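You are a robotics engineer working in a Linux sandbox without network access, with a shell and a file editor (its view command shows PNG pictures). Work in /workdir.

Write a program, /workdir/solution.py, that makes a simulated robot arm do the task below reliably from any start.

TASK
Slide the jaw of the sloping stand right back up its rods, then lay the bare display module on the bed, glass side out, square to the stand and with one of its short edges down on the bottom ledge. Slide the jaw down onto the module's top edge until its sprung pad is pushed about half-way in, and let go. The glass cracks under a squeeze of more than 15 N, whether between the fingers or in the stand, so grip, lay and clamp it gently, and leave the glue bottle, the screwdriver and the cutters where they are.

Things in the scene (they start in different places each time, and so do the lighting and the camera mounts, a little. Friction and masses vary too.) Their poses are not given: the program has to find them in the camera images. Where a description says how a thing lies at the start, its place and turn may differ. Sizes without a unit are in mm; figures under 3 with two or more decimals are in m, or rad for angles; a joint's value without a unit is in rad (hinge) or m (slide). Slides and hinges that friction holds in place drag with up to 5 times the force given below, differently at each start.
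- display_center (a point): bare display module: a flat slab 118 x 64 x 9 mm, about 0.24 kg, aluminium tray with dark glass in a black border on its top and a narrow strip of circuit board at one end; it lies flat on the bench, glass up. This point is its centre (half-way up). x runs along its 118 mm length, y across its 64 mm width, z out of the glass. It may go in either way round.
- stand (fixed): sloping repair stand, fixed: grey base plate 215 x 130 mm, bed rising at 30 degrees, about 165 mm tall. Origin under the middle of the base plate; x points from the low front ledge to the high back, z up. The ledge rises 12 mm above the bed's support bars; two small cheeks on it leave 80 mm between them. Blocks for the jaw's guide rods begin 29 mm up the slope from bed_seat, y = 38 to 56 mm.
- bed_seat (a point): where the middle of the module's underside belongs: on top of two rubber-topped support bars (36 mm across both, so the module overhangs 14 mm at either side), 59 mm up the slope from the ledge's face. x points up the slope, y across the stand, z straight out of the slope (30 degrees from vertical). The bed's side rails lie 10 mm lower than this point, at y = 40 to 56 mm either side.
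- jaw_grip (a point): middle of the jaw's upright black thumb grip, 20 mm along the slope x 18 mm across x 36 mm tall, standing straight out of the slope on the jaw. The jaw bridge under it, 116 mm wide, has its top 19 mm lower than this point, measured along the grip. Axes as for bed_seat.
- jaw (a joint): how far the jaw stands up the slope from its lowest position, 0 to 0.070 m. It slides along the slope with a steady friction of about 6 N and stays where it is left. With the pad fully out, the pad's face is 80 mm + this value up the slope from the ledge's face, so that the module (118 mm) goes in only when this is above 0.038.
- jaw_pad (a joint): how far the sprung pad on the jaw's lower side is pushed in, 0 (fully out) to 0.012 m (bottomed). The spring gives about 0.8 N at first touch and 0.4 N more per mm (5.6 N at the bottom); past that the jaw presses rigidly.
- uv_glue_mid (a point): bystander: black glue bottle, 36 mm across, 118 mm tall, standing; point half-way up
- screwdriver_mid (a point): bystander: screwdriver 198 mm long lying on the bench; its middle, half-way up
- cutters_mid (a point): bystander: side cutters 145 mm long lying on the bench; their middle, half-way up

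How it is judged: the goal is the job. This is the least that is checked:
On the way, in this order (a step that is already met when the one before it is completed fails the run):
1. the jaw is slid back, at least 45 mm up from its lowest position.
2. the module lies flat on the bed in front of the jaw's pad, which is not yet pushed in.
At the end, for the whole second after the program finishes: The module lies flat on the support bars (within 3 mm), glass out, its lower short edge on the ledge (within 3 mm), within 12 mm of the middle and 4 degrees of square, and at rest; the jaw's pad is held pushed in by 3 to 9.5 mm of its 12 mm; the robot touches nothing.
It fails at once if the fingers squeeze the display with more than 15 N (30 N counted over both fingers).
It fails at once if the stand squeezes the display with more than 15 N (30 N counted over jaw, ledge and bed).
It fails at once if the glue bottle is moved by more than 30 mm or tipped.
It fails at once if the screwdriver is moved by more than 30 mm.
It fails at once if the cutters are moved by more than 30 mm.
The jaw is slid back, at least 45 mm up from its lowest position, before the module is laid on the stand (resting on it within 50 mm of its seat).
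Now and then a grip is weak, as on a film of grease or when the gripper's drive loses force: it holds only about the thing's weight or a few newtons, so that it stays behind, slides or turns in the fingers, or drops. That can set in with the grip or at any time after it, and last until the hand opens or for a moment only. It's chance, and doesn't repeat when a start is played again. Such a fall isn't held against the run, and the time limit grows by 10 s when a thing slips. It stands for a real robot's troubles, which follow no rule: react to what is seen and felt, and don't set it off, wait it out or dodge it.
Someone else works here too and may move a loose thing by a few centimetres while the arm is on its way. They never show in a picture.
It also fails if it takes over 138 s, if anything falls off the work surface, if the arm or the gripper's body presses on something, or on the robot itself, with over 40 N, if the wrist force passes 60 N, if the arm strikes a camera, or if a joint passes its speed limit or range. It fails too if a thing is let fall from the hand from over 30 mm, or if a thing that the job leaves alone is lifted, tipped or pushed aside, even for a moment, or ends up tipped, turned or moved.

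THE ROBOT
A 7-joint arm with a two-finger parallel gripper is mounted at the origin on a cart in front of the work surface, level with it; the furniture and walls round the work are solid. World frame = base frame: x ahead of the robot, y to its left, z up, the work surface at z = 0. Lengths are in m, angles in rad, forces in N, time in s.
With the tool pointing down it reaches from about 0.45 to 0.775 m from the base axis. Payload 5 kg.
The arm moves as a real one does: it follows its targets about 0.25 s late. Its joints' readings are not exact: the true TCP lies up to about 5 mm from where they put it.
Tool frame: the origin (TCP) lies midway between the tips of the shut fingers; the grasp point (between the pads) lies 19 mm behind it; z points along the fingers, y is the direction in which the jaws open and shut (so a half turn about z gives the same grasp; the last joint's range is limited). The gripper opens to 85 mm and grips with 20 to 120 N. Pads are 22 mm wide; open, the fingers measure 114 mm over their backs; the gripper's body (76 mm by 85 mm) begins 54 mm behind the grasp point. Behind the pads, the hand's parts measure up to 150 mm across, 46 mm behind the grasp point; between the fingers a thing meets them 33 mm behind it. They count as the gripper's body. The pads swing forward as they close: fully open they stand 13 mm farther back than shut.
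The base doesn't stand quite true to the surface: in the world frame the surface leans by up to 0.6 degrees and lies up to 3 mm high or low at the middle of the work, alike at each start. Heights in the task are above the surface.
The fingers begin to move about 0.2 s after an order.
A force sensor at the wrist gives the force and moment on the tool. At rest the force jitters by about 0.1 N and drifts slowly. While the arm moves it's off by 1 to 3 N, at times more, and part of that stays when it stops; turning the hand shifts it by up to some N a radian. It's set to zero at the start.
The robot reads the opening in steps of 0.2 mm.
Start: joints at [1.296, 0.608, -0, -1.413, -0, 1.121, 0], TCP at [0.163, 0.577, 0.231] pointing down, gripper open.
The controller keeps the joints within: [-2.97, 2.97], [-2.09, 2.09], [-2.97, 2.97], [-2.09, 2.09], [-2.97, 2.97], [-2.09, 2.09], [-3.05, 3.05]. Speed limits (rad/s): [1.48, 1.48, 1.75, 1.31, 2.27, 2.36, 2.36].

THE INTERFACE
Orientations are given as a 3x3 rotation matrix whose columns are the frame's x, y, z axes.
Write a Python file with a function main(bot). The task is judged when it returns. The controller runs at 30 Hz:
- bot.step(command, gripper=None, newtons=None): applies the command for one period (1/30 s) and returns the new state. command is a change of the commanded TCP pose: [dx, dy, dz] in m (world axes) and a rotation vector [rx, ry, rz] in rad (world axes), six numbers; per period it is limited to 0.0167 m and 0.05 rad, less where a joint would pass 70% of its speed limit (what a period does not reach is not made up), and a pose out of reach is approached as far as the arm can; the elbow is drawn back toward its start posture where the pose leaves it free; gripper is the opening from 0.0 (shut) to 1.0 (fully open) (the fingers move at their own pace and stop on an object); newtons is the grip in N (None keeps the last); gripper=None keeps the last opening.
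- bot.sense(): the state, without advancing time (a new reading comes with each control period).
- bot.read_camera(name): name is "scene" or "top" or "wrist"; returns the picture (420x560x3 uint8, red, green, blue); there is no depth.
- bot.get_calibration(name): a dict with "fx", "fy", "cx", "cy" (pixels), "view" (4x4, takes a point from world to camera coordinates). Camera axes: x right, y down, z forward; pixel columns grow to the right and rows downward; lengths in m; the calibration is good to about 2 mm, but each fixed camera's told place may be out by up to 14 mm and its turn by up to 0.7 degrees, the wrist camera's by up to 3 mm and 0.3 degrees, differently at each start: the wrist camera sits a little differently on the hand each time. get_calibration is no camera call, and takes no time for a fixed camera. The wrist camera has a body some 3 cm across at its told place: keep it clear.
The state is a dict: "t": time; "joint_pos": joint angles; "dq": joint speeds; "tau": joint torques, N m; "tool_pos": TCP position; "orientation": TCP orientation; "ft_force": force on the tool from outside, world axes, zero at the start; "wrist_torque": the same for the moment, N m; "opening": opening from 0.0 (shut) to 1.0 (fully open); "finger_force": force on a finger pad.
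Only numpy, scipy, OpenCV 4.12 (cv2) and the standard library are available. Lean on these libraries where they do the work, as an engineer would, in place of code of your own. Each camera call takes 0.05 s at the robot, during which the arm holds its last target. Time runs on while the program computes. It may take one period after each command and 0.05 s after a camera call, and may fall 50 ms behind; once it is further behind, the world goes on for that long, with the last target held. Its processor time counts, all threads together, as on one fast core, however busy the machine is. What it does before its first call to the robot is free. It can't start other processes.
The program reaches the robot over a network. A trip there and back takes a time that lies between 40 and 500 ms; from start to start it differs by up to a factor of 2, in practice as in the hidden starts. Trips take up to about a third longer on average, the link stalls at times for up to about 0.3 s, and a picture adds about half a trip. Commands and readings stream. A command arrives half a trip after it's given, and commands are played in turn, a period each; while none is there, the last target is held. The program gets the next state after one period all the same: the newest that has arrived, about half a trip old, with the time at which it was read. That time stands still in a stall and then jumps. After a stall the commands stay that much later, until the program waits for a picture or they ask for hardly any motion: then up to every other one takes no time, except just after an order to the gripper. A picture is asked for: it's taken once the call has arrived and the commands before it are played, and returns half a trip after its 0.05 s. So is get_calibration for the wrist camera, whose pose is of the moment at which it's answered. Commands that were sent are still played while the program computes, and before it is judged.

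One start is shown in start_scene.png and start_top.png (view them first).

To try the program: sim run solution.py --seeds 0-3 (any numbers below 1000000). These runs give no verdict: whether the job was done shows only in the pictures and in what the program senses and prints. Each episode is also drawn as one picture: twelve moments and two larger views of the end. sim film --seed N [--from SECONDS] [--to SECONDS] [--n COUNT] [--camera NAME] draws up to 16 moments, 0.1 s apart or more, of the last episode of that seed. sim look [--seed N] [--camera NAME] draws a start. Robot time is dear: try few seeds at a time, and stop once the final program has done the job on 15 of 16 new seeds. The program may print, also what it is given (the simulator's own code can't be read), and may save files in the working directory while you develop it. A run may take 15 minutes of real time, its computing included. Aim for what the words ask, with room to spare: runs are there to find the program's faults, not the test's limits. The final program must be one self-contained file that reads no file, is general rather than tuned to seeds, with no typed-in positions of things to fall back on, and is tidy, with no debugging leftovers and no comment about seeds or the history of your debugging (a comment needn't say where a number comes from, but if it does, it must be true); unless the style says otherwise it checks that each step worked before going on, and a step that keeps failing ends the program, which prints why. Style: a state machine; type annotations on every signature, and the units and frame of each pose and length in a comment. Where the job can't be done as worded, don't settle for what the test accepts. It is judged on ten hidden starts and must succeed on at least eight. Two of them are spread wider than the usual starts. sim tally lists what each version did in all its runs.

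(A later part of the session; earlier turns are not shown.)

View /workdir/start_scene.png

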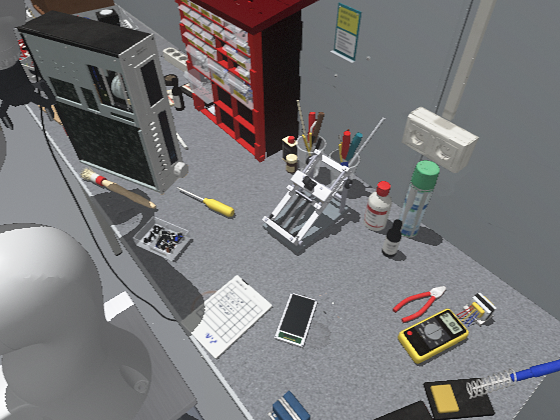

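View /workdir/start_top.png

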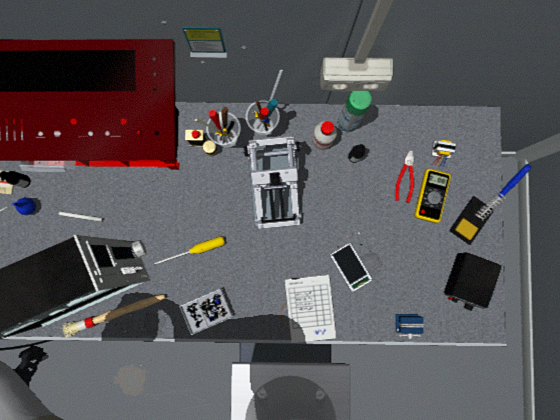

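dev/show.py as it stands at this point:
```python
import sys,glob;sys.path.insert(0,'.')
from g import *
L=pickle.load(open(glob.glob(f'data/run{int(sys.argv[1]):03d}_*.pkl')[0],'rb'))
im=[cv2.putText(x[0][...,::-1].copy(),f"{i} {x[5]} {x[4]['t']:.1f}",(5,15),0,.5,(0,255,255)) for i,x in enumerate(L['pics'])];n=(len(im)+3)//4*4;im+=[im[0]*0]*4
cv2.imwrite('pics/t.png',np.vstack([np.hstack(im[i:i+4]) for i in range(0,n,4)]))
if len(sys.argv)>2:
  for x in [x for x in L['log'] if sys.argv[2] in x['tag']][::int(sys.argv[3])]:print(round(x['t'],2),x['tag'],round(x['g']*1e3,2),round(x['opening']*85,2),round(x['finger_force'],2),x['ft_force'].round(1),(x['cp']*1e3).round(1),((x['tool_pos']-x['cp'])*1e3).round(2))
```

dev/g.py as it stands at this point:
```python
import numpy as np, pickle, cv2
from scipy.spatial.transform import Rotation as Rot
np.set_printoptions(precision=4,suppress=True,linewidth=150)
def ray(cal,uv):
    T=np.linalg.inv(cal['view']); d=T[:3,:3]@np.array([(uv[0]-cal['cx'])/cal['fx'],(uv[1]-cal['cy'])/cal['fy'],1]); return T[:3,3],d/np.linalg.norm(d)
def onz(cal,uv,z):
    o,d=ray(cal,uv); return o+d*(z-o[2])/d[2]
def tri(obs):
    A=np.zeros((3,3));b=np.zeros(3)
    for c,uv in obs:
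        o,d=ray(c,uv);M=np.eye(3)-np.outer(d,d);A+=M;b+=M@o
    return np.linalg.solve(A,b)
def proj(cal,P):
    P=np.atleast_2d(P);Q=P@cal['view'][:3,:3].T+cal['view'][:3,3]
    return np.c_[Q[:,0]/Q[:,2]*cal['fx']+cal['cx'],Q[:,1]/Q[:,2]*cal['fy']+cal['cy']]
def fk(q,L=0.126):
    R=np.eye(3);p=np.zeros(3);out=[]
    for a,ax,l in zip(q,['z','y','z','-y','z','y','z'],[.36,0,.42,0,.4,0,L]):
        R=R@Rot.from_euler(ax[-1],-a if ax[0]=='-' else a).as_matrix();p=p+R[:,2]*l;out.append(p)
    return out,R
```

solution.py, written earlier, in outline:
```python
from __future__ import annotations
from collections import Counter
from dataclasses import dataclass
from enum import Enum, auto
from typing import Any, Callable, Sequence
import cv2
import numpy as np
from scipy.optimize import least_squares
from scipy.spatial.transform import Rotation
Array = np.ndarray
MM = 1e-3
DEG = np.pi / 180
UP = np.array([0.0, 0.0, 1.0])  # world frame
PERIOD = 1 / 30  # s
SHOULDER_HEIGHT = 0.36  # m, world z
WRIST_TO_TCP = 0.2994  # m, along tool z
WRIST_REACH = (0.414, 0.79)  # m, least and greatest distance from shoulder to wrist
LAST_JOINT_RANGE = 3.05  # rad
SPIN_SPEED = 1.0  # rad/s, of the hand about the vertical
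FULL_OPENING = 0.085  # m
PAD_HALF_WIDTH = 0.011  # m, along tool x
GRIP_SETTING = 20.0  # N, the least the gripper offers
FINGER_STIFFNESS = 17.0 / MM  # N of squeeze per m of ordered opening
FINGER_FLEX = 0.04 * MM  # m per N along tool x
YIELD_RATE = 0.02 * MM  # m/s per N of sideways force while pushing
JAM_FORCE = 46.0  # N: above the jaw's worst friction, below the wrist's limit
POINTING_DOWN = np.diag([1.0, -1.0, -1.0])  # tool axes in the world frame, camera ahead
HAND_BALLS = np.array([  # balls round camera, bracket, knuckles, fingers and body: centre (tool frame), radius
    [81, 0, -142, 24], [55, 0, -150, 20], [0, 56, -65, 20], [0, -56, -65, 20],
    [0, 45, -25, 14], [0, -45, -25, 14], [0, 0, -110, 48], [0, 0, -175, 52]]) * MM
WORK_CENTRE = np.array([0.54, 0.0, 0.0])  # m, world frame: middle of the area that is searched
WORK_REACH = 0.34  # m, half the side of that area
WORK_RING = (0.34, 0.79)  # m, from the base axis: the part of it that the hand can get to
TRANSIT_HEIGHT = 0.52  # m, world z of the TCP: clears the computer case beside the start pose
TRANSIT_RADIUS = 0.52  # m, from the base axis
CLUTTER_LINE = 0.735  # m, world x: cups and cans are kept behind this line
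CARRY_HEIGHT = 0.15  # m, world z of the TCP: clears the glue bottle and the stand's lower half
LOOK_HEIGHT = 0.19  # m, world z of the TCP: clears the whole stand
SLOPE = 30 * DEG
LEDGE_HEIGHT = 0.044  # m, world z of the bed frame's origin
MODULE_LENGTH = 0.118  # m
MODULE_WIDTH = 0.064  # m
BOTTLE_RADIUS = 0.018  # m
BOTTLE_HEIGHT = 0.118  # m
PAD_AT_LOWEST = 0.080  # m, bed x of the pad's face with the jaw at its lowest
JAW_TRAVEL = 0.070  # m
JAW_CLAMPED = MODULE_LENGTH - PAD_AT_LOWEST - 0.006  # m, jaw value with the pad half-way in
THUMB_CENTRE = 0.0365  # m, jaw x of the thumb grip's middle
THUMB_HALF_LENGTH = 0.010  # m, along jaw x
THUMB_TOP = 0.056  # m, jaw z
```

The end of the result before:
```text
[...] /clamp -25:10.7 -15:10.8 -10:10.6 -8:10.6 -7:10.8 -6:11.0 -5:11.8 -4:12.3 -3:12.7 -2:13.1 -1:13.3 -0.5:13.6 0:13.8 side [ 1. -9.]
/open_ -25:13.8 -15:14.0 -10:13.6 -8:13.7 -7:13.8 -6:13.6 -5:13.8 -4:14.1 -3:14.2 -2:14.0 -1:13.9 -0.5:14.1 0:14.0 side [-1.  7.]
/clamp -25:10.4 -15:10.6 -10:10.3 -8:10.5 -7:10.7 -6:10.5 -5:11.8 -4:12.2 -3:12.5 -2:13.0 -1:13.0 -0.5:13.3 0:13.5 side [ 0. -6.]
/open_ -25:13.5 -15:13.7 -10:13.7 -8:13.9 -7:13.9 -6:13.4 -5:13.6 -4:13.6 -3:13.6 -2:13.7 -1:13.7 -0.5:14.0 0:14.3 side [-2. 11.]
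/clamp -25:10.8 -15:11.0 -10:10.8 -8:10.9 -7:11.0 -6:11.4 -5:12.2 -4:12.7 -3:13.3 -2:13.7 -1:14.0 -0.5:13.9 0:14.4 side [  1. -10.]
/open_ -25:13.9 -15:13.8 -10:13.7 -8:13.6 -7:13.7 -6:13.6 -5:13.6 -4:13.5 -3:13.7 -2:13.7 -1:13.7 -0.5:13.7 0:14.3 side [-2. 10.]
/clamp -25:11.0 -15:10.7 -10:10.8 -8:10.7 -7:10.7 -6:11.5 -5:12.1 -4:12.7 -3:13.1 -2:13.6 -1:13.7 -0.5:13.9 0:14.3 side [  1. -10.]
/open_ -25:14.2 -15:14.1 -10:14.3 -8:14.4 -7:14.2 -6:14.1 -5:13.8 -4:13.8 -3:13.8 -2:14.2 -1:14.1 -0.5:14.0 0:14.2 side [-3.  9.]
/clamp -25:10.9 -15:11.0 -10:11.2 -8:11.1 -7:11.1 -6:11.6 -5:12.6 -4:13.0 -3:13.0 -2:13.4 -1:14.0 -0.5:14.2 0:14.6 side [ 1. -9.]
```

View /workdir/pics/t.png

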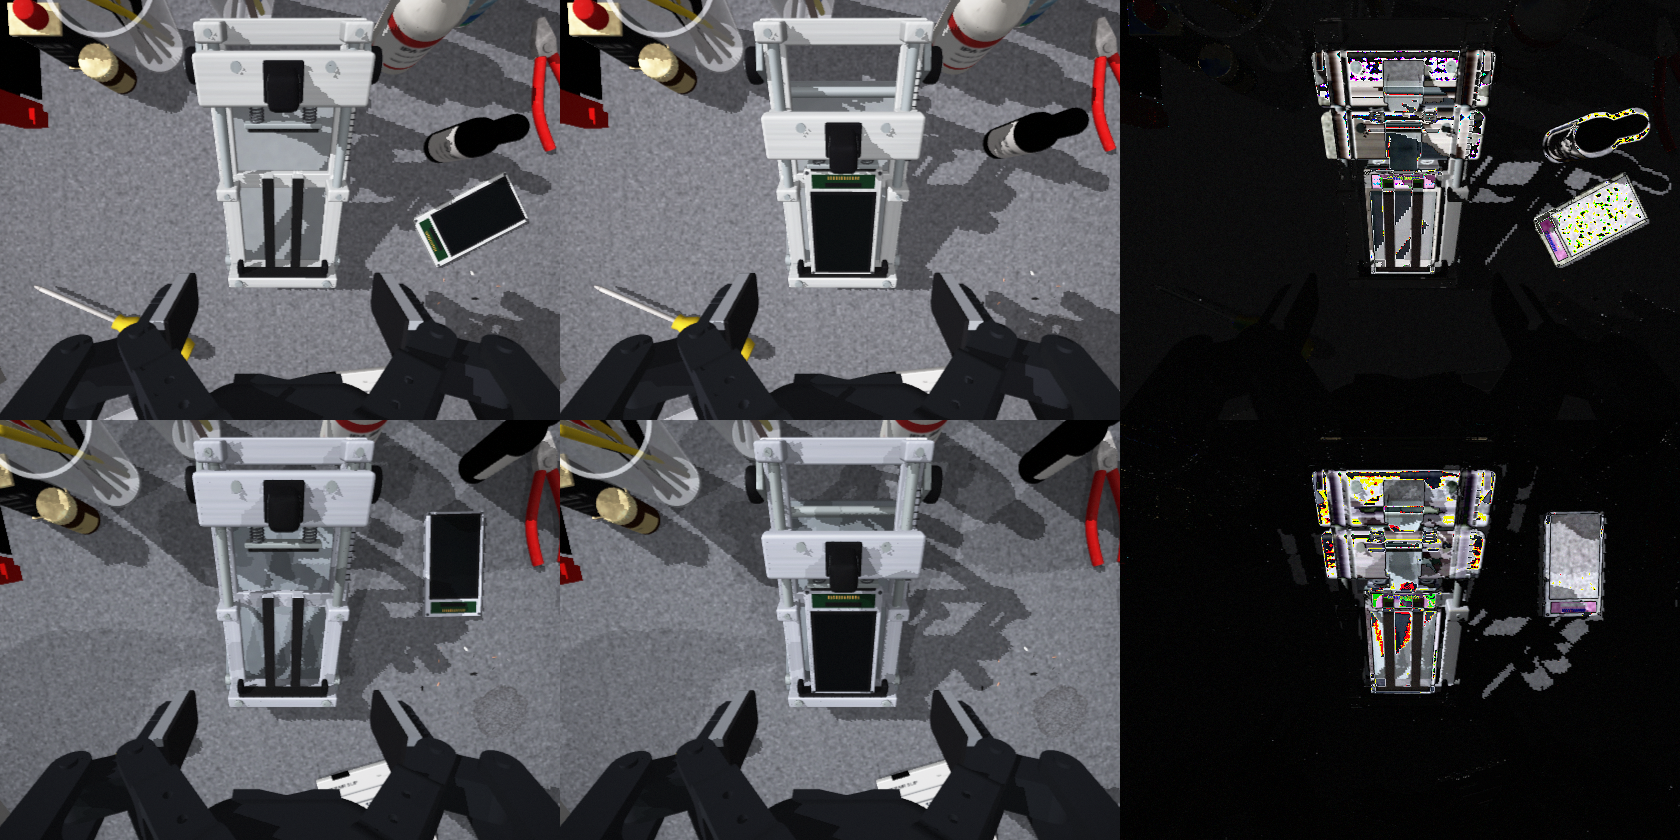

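```bash
cd /workdir; python3 dev/show.py 7 /grasp 6 | head -48; python3 - <<'E'
import sys,glob;sys.path.insert(0,'.');sys.path.insert(0,'dev')
from g import *
from solution import *
L=pickle.load(open(glob.glob('data/run007_*')[0],'rb'))
for i in (2,3,4,5):
  x=L['pics'][i];print(x[2],x[4]['tool_pos'])
E
```

View /workdir/pics/t.png

```text
35.05 /grasp 80.0 80.02 0.0 [1.  2.7 0.4] [ 573.7 -172.9  189.7] [-0.02  0.03  0.24]
35.11 /grasp 80.0 80.02 0.0 [1.1 2.9 0.3] [ 574.  -173.2  176.8] [-0.23  0.35 13.22]
35.45 /grasp 80.0 80.02 0.0 [0.8 2.8 0.6] [ 574.5 -174.   144.6] [-0.77  1.15 45.35]
35.62 /grasp 80.0 80.02 0.0 [0.9 2.7 0.4] [ 575.1 -175.   105.8] [-1.39  2.15 84.22]
35.85 /grasp 80.0 80.02 0.0 [0.1 2.6 1.2] [ 575.8 -176.    66.9] [ -1.91   3.02 120.01]
36.06 /grasp 80.0 80.02 0.0 [0.5 1.3 0.9] [ 576.3 -176.8   34.8] [ -1.96   3.4  135.09]
36.19 /grasp 80.0 80.02 0.0 [0.  2.7 0.9] [ 576.5 -177.1   21.8] [ -1.65   3.18 128.35]
36.37 /grasp 80.0 80.02 0.0 [0.3 2.6 0. ] [ 576.5 -177.1   21.6] [-0.98  2.41 97.49]
36.59 /grasp 80.0 80.02 0.0 [0.7 2.8 0.2] [ 576.5 -177.1   21.6] [-0.33  1.5  58.04]
36.77 /grasp 80.0 80.02 0.0 [0.5 2.7 0.4] [ 576.5 -177.1   21.6] [-0.05  0.84 28.17]
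37.0 /grasp 80.0 80.02 0.0 [ 0.1  2.5 -0.4] [ 576.5 -177.1   21.6] [-0.06  0.28  7.04]
37.14 /grasp 80.0 80.02 0.0 [0.4 2.7 0.7] [ 576.5 -177.1   21.6] [-0.07  0.12  2.46]
38.42 /grasp 80.0 80.02 0.0 [0.5 2.5 0.3] [ 576.9 -177.7   20.1] [-0.35  0.56  1.43]
38.53 /grasp 80.0 80.02 0.0 [0.6 2.4 0.5] [ 577.5 -178.7   17.5] [-0.98  1.58  4.05]
38.81 /grasp 80.0 80.02 0.0 [0.6 2.5 0.4] [ 577.5 -178.8   16. ] [-1.02  1.6   5.54]
39.02 /grasp 80.0 80.02 0.0 [0.4 2.7 0.6] [ 577.5 -178.8   10.4] [-0.97  1.6  11.06]
39.12 /grasp 80.0 80.02 0.0 [0.2 2.4 0.9] [ 577.5 -178.8    4.9] [-0.92  1.46 16.28]
39.31 /grasp/feel 80.0 80.02 0.0 [0.8 2.6 0.9] [ 577.5 -178.8    3.4] [-0.47  0.75 15.86]
39.48 /grasp/feel 80.0 80.02 0.0 [1.  2.2 0.8] [ 577.5 -178.8    3.4] [-0.13  0.22 14.39]
39.8 /grasp/feel 80.0 80.02 0.0 [0.8 2.8 0.4] [ 577.5 -178.8    3.4] [-0.01  0.04  8.9 ]
40.02 /grasp/feel 80.0 80.02 0.0 [1.1 2.6 0.5] [ 577.5 -178.8    3.4] [-0.03  0.02  3.4 ]
40.2 /grasp/feel 80.0 80.02 0.0 [0.7 2.5 0.7] [ 577.5 -178.8    3.4] [-0.03  0.03  0.99]
40.41 /grasp/feel 80.0 80.02 0.0 [0.7 2.7 0.8] [ 577.5 -178.8    3.4] [-0.01  0.    0.21]
40.59 /grasp/feel 80.0 80.02 0.0 [0.6 2.9 0.6] [ 577.5 -178.8    3.4] [-0.02 -0.01  0.04]
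40.79 /grasp/feel 80.0 80.02 0.0 [0.6 2.8 0.7] [ 577.5 -178.8    3. ] [-0.03 -0.02  0.44]
40.98 /grasp/feel 80.0 80.02 0.0 [0.6 2.8 1.1] [ 577.5 -178.8    2.6] [-0.02  0.    0.86]
41.17 /grasp/feel 80.0 80.02 0.0 [0.6 2.8 1. ] [ 577.5 -178.8    2.1] [-0.01 -0.01  1.3 ]
41.29 /grasp/feel 80.0 80.02 0.0 [0.7 2.6 1. ] [ 577.5 -178.8    2.1] [-0.02 -0.02  1.35]
41.58 /grasp/feel 80.0 80.02 0.0 [0.6 2.8 0.9] [ 577.5 -178.8    1.9] [-0.02  0.    1.21]
41.77 /grasp/feel 80.0 80.02 0.0 [0.6 2.5 0.8] [ 577.5 -178.8    1.5] [-0.   -0.    1.27]
42.0 /grasp/feel 80.0 80.02 0.0 [1.  2.5 0.6] [ 577.5 -178.8    1.1] [-0.01  0.01  1.24]
42.17 /grasp/feel 80.0 80.02 0.0 [0.8 2.6 0.6] [ 577.5 -178.8    0.8] [-0.01  0.02  1.32]
42.39 /grasp/feel 80.0 80.02 0.0 [0.7 2.6 0.3] [ 577.5 -178.8    0.7] [-0.02 -0.    1.29]
42.6 /grasp/feel 80.0 80.02 0.0 [0.5 2.4 0.4] [ 577.5 -178.8    0.4] [-0.01 -0.02  1.27]
42.78 /grasp/feel 80.0 80.02 0.0 [0.8 2.4 0.5] [ 577.5 -178.8    0. ] [-0.03 -0.01  1.25]
43.02 /grasp/feel 80.0 80.02 0.0 [0.5 2.4 0.6] [ 577.5 -178.8   -0.3] [-0.01 -0.    1.3 ]
43.17 /grasp/feel 80.0 80.02 0.0 [0.5 2.4 0.7] [ 577.5 -178.8   -0.5] [-0.02 -0.02  1.32]
43.38 /grasp/feel 80.0 80.02 0.0 [0.6 2.4 1.1] [ 577.5 -178.8   -0.7] [-0.02 -0.02  1.29]
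43.61 /grasp/feel 80.0 80.02 0.0 [0.7 2.3 0.9] [ 577.5 -178.8   -1.1] [0.   0.   1.23]
43.8 /grasp/feel 80.0 80.02 0.0 [0.9 2.3 0.7] [ 577.5 -178.8   -1.5] [-0.02 -0.    1.26]
44.0 /grasp/feel 80.0 80.02 0.0 [0.6 2.4 0.8] [ 577.5 -178.8   -1.7] [-0.02 -0.01  1.3 ]
44.17 /grasp/feel 80.0 80.02 0.0 [0.9 2.4 0.6] [ 577.5 -178.8   -1.9] [-0.02 -0.01  1.29]
44.38 /grasp/feel 80.0 80.02 0.0 [0.7 2.6 0.6] [ 577.5 -178.8   -2.2] [ 0.01 -0.01  1.27]
44.62 /grasp/feel 80.0 80.02 0.0 [0.5 2.4 0.5] [ 577.5 -178.8   -2.6] [-0.01  0.    1.21]
44.82 /grasp/feel 80.0 80.02 0.0 [0.5 2.3 0.4] [ 577.5 -178.8   -2.9] [-0.02 -0.02  1.31]
45.02 /grasp/feel 80.0 80.02 0.0 [0.6 2.3 0.7] [ 577.5 -178.8   -3.2] [-0.01 -0.01  1.31]
45.18 /grasp/feel 80.0 80.02 0.0 [0.7 2.1 0.3] [ 577.5 -178.8   -3.4] [-0.01  0.    1.34]
45.38 /grasp/feel 80.0 80.02 0.0 [0.6 2.  0.4] [ 577.5 -178.8   -3.7] [-0.02 -0.02  1.27]
[0.6015 0.0509 0.36  ] [0.5603 0.0479 0.2015]
[ 0.5074 -0.063   0.2918] [ 0.5737 -0.1728  0.19  ]
[ 0.5116 -0.0651  0.122 ] [ 0.5765 -0.1772  0.0215]
[ 0.5123 -0.0659  0.1142] [ 0.5765 -0.177   0.0124]
```

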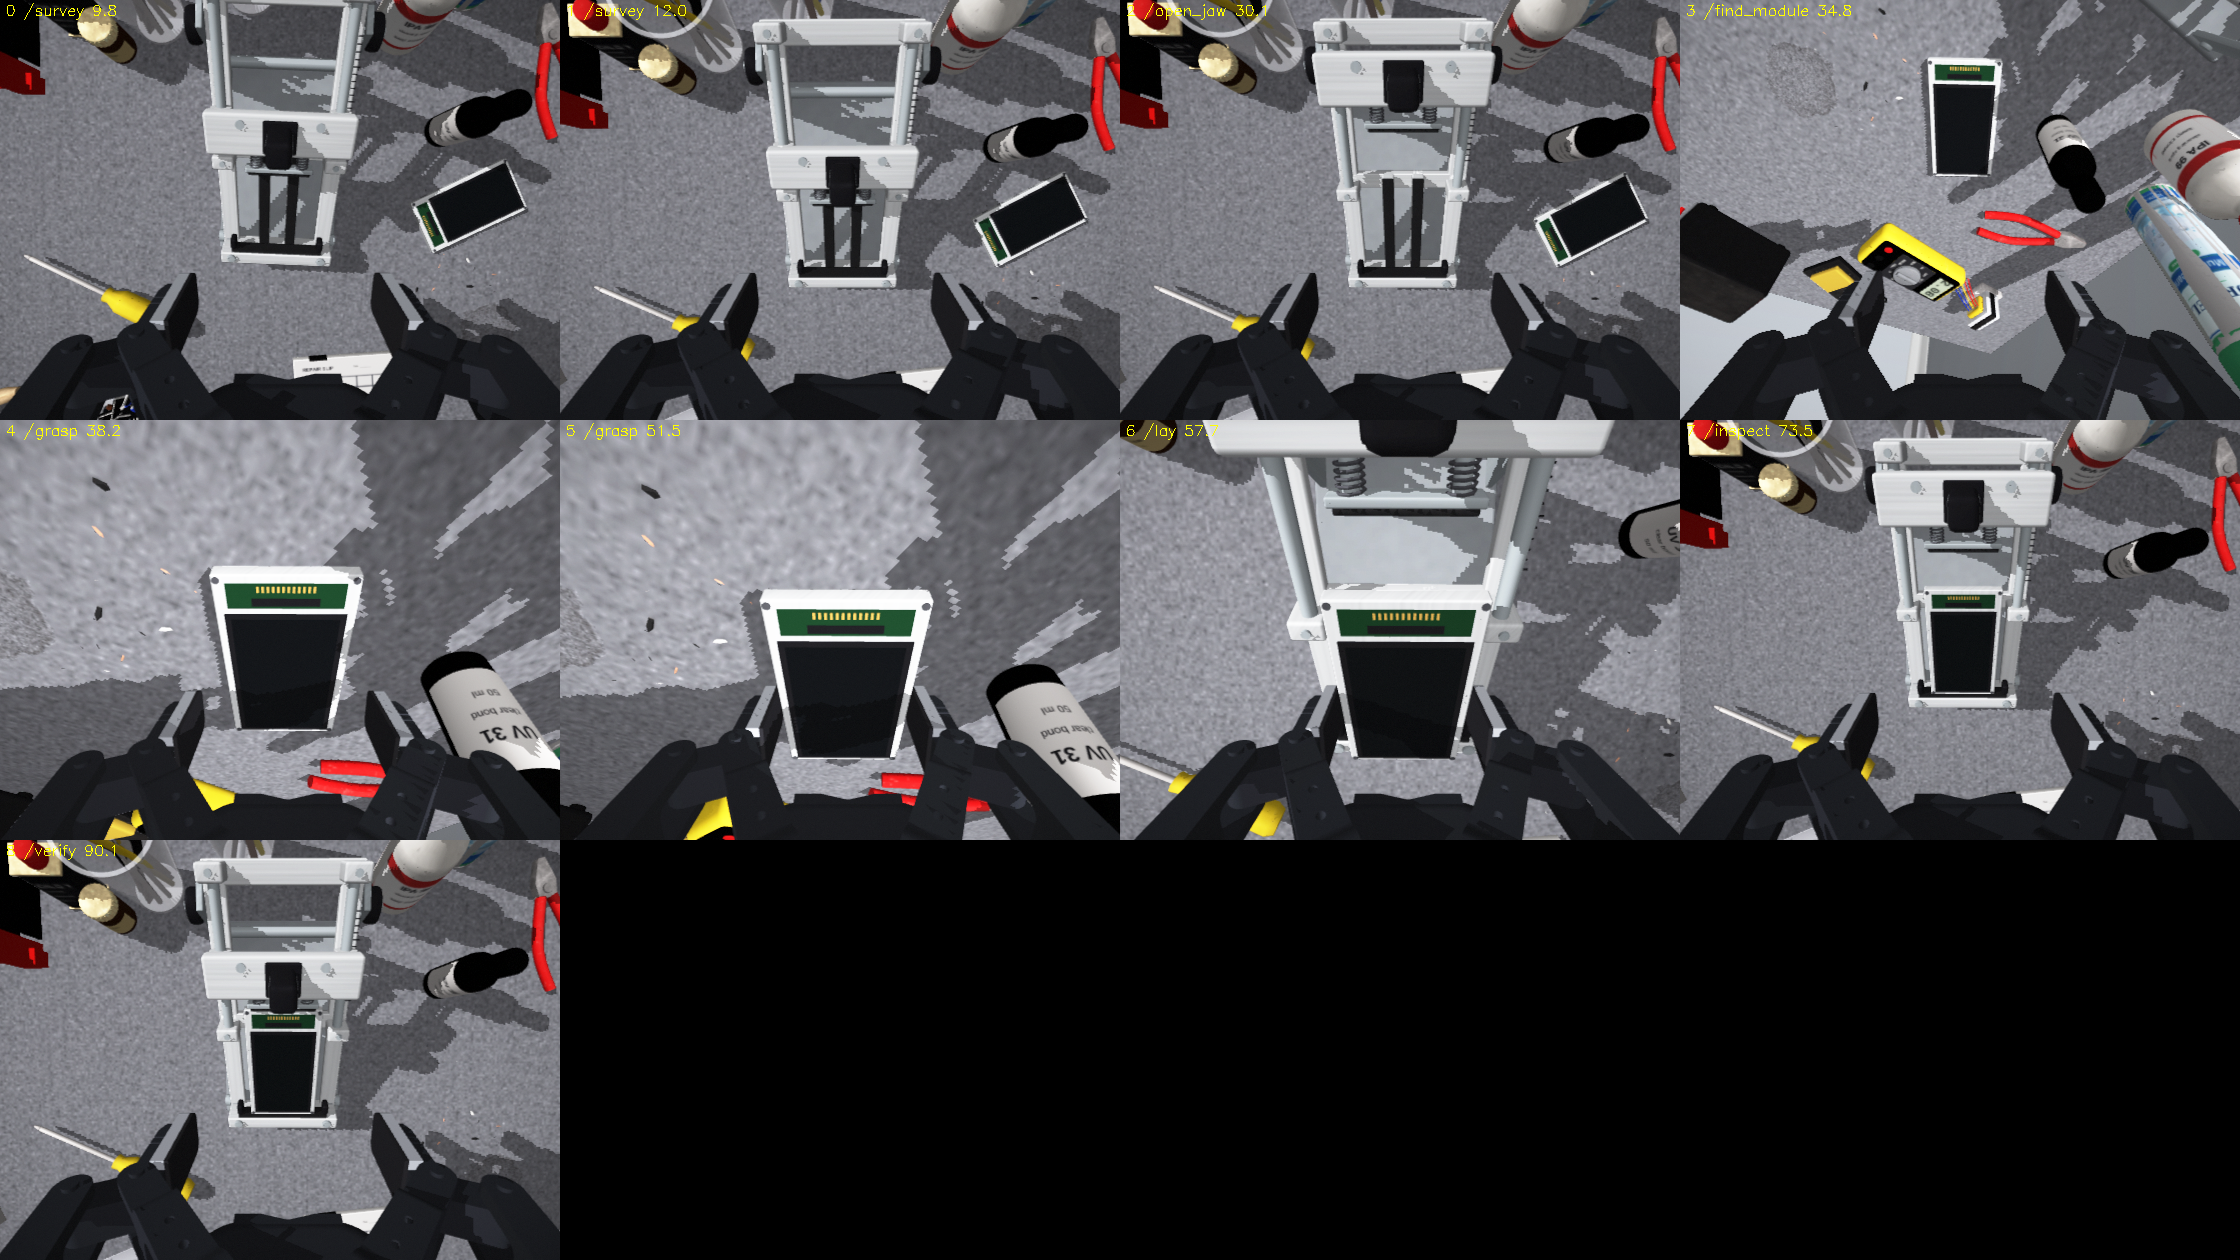

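```bash
cd /workdir; python3 - <<'E'
import sys,glob;sys.path.insert(0,'.');sys.path.insert(0,'dev')
from g import *
from solution import *
L=pickle.load(open(glob.glob('data/run007_*')[0],'rb'));r=[]
for i in (2,3,4,5,7):
  x=L['pics'][i];v=View(x[0],x[1],Pose(x[2],x[3]));im=v.flatten(v.image,Pose(np.array([.62,-.15,.004]),np.eye(3)),220,.0005)[...,::-1].copy()
  for k in range(0,441,40):cv2.line(im,(k,0),(k,440),(0,255,0));cv2.line(im,(0,k),(440,k),(0,255,0))
  r.append(im)
cv2.imwrite('pics/t.png',np.hstack(r))
E
sim film --seed 110 --from 35 --to 55 --n 16 --camera scene
```

View /workdir/pics/t.png

```text
picture: /workdir/pics/part_0_110.png
```

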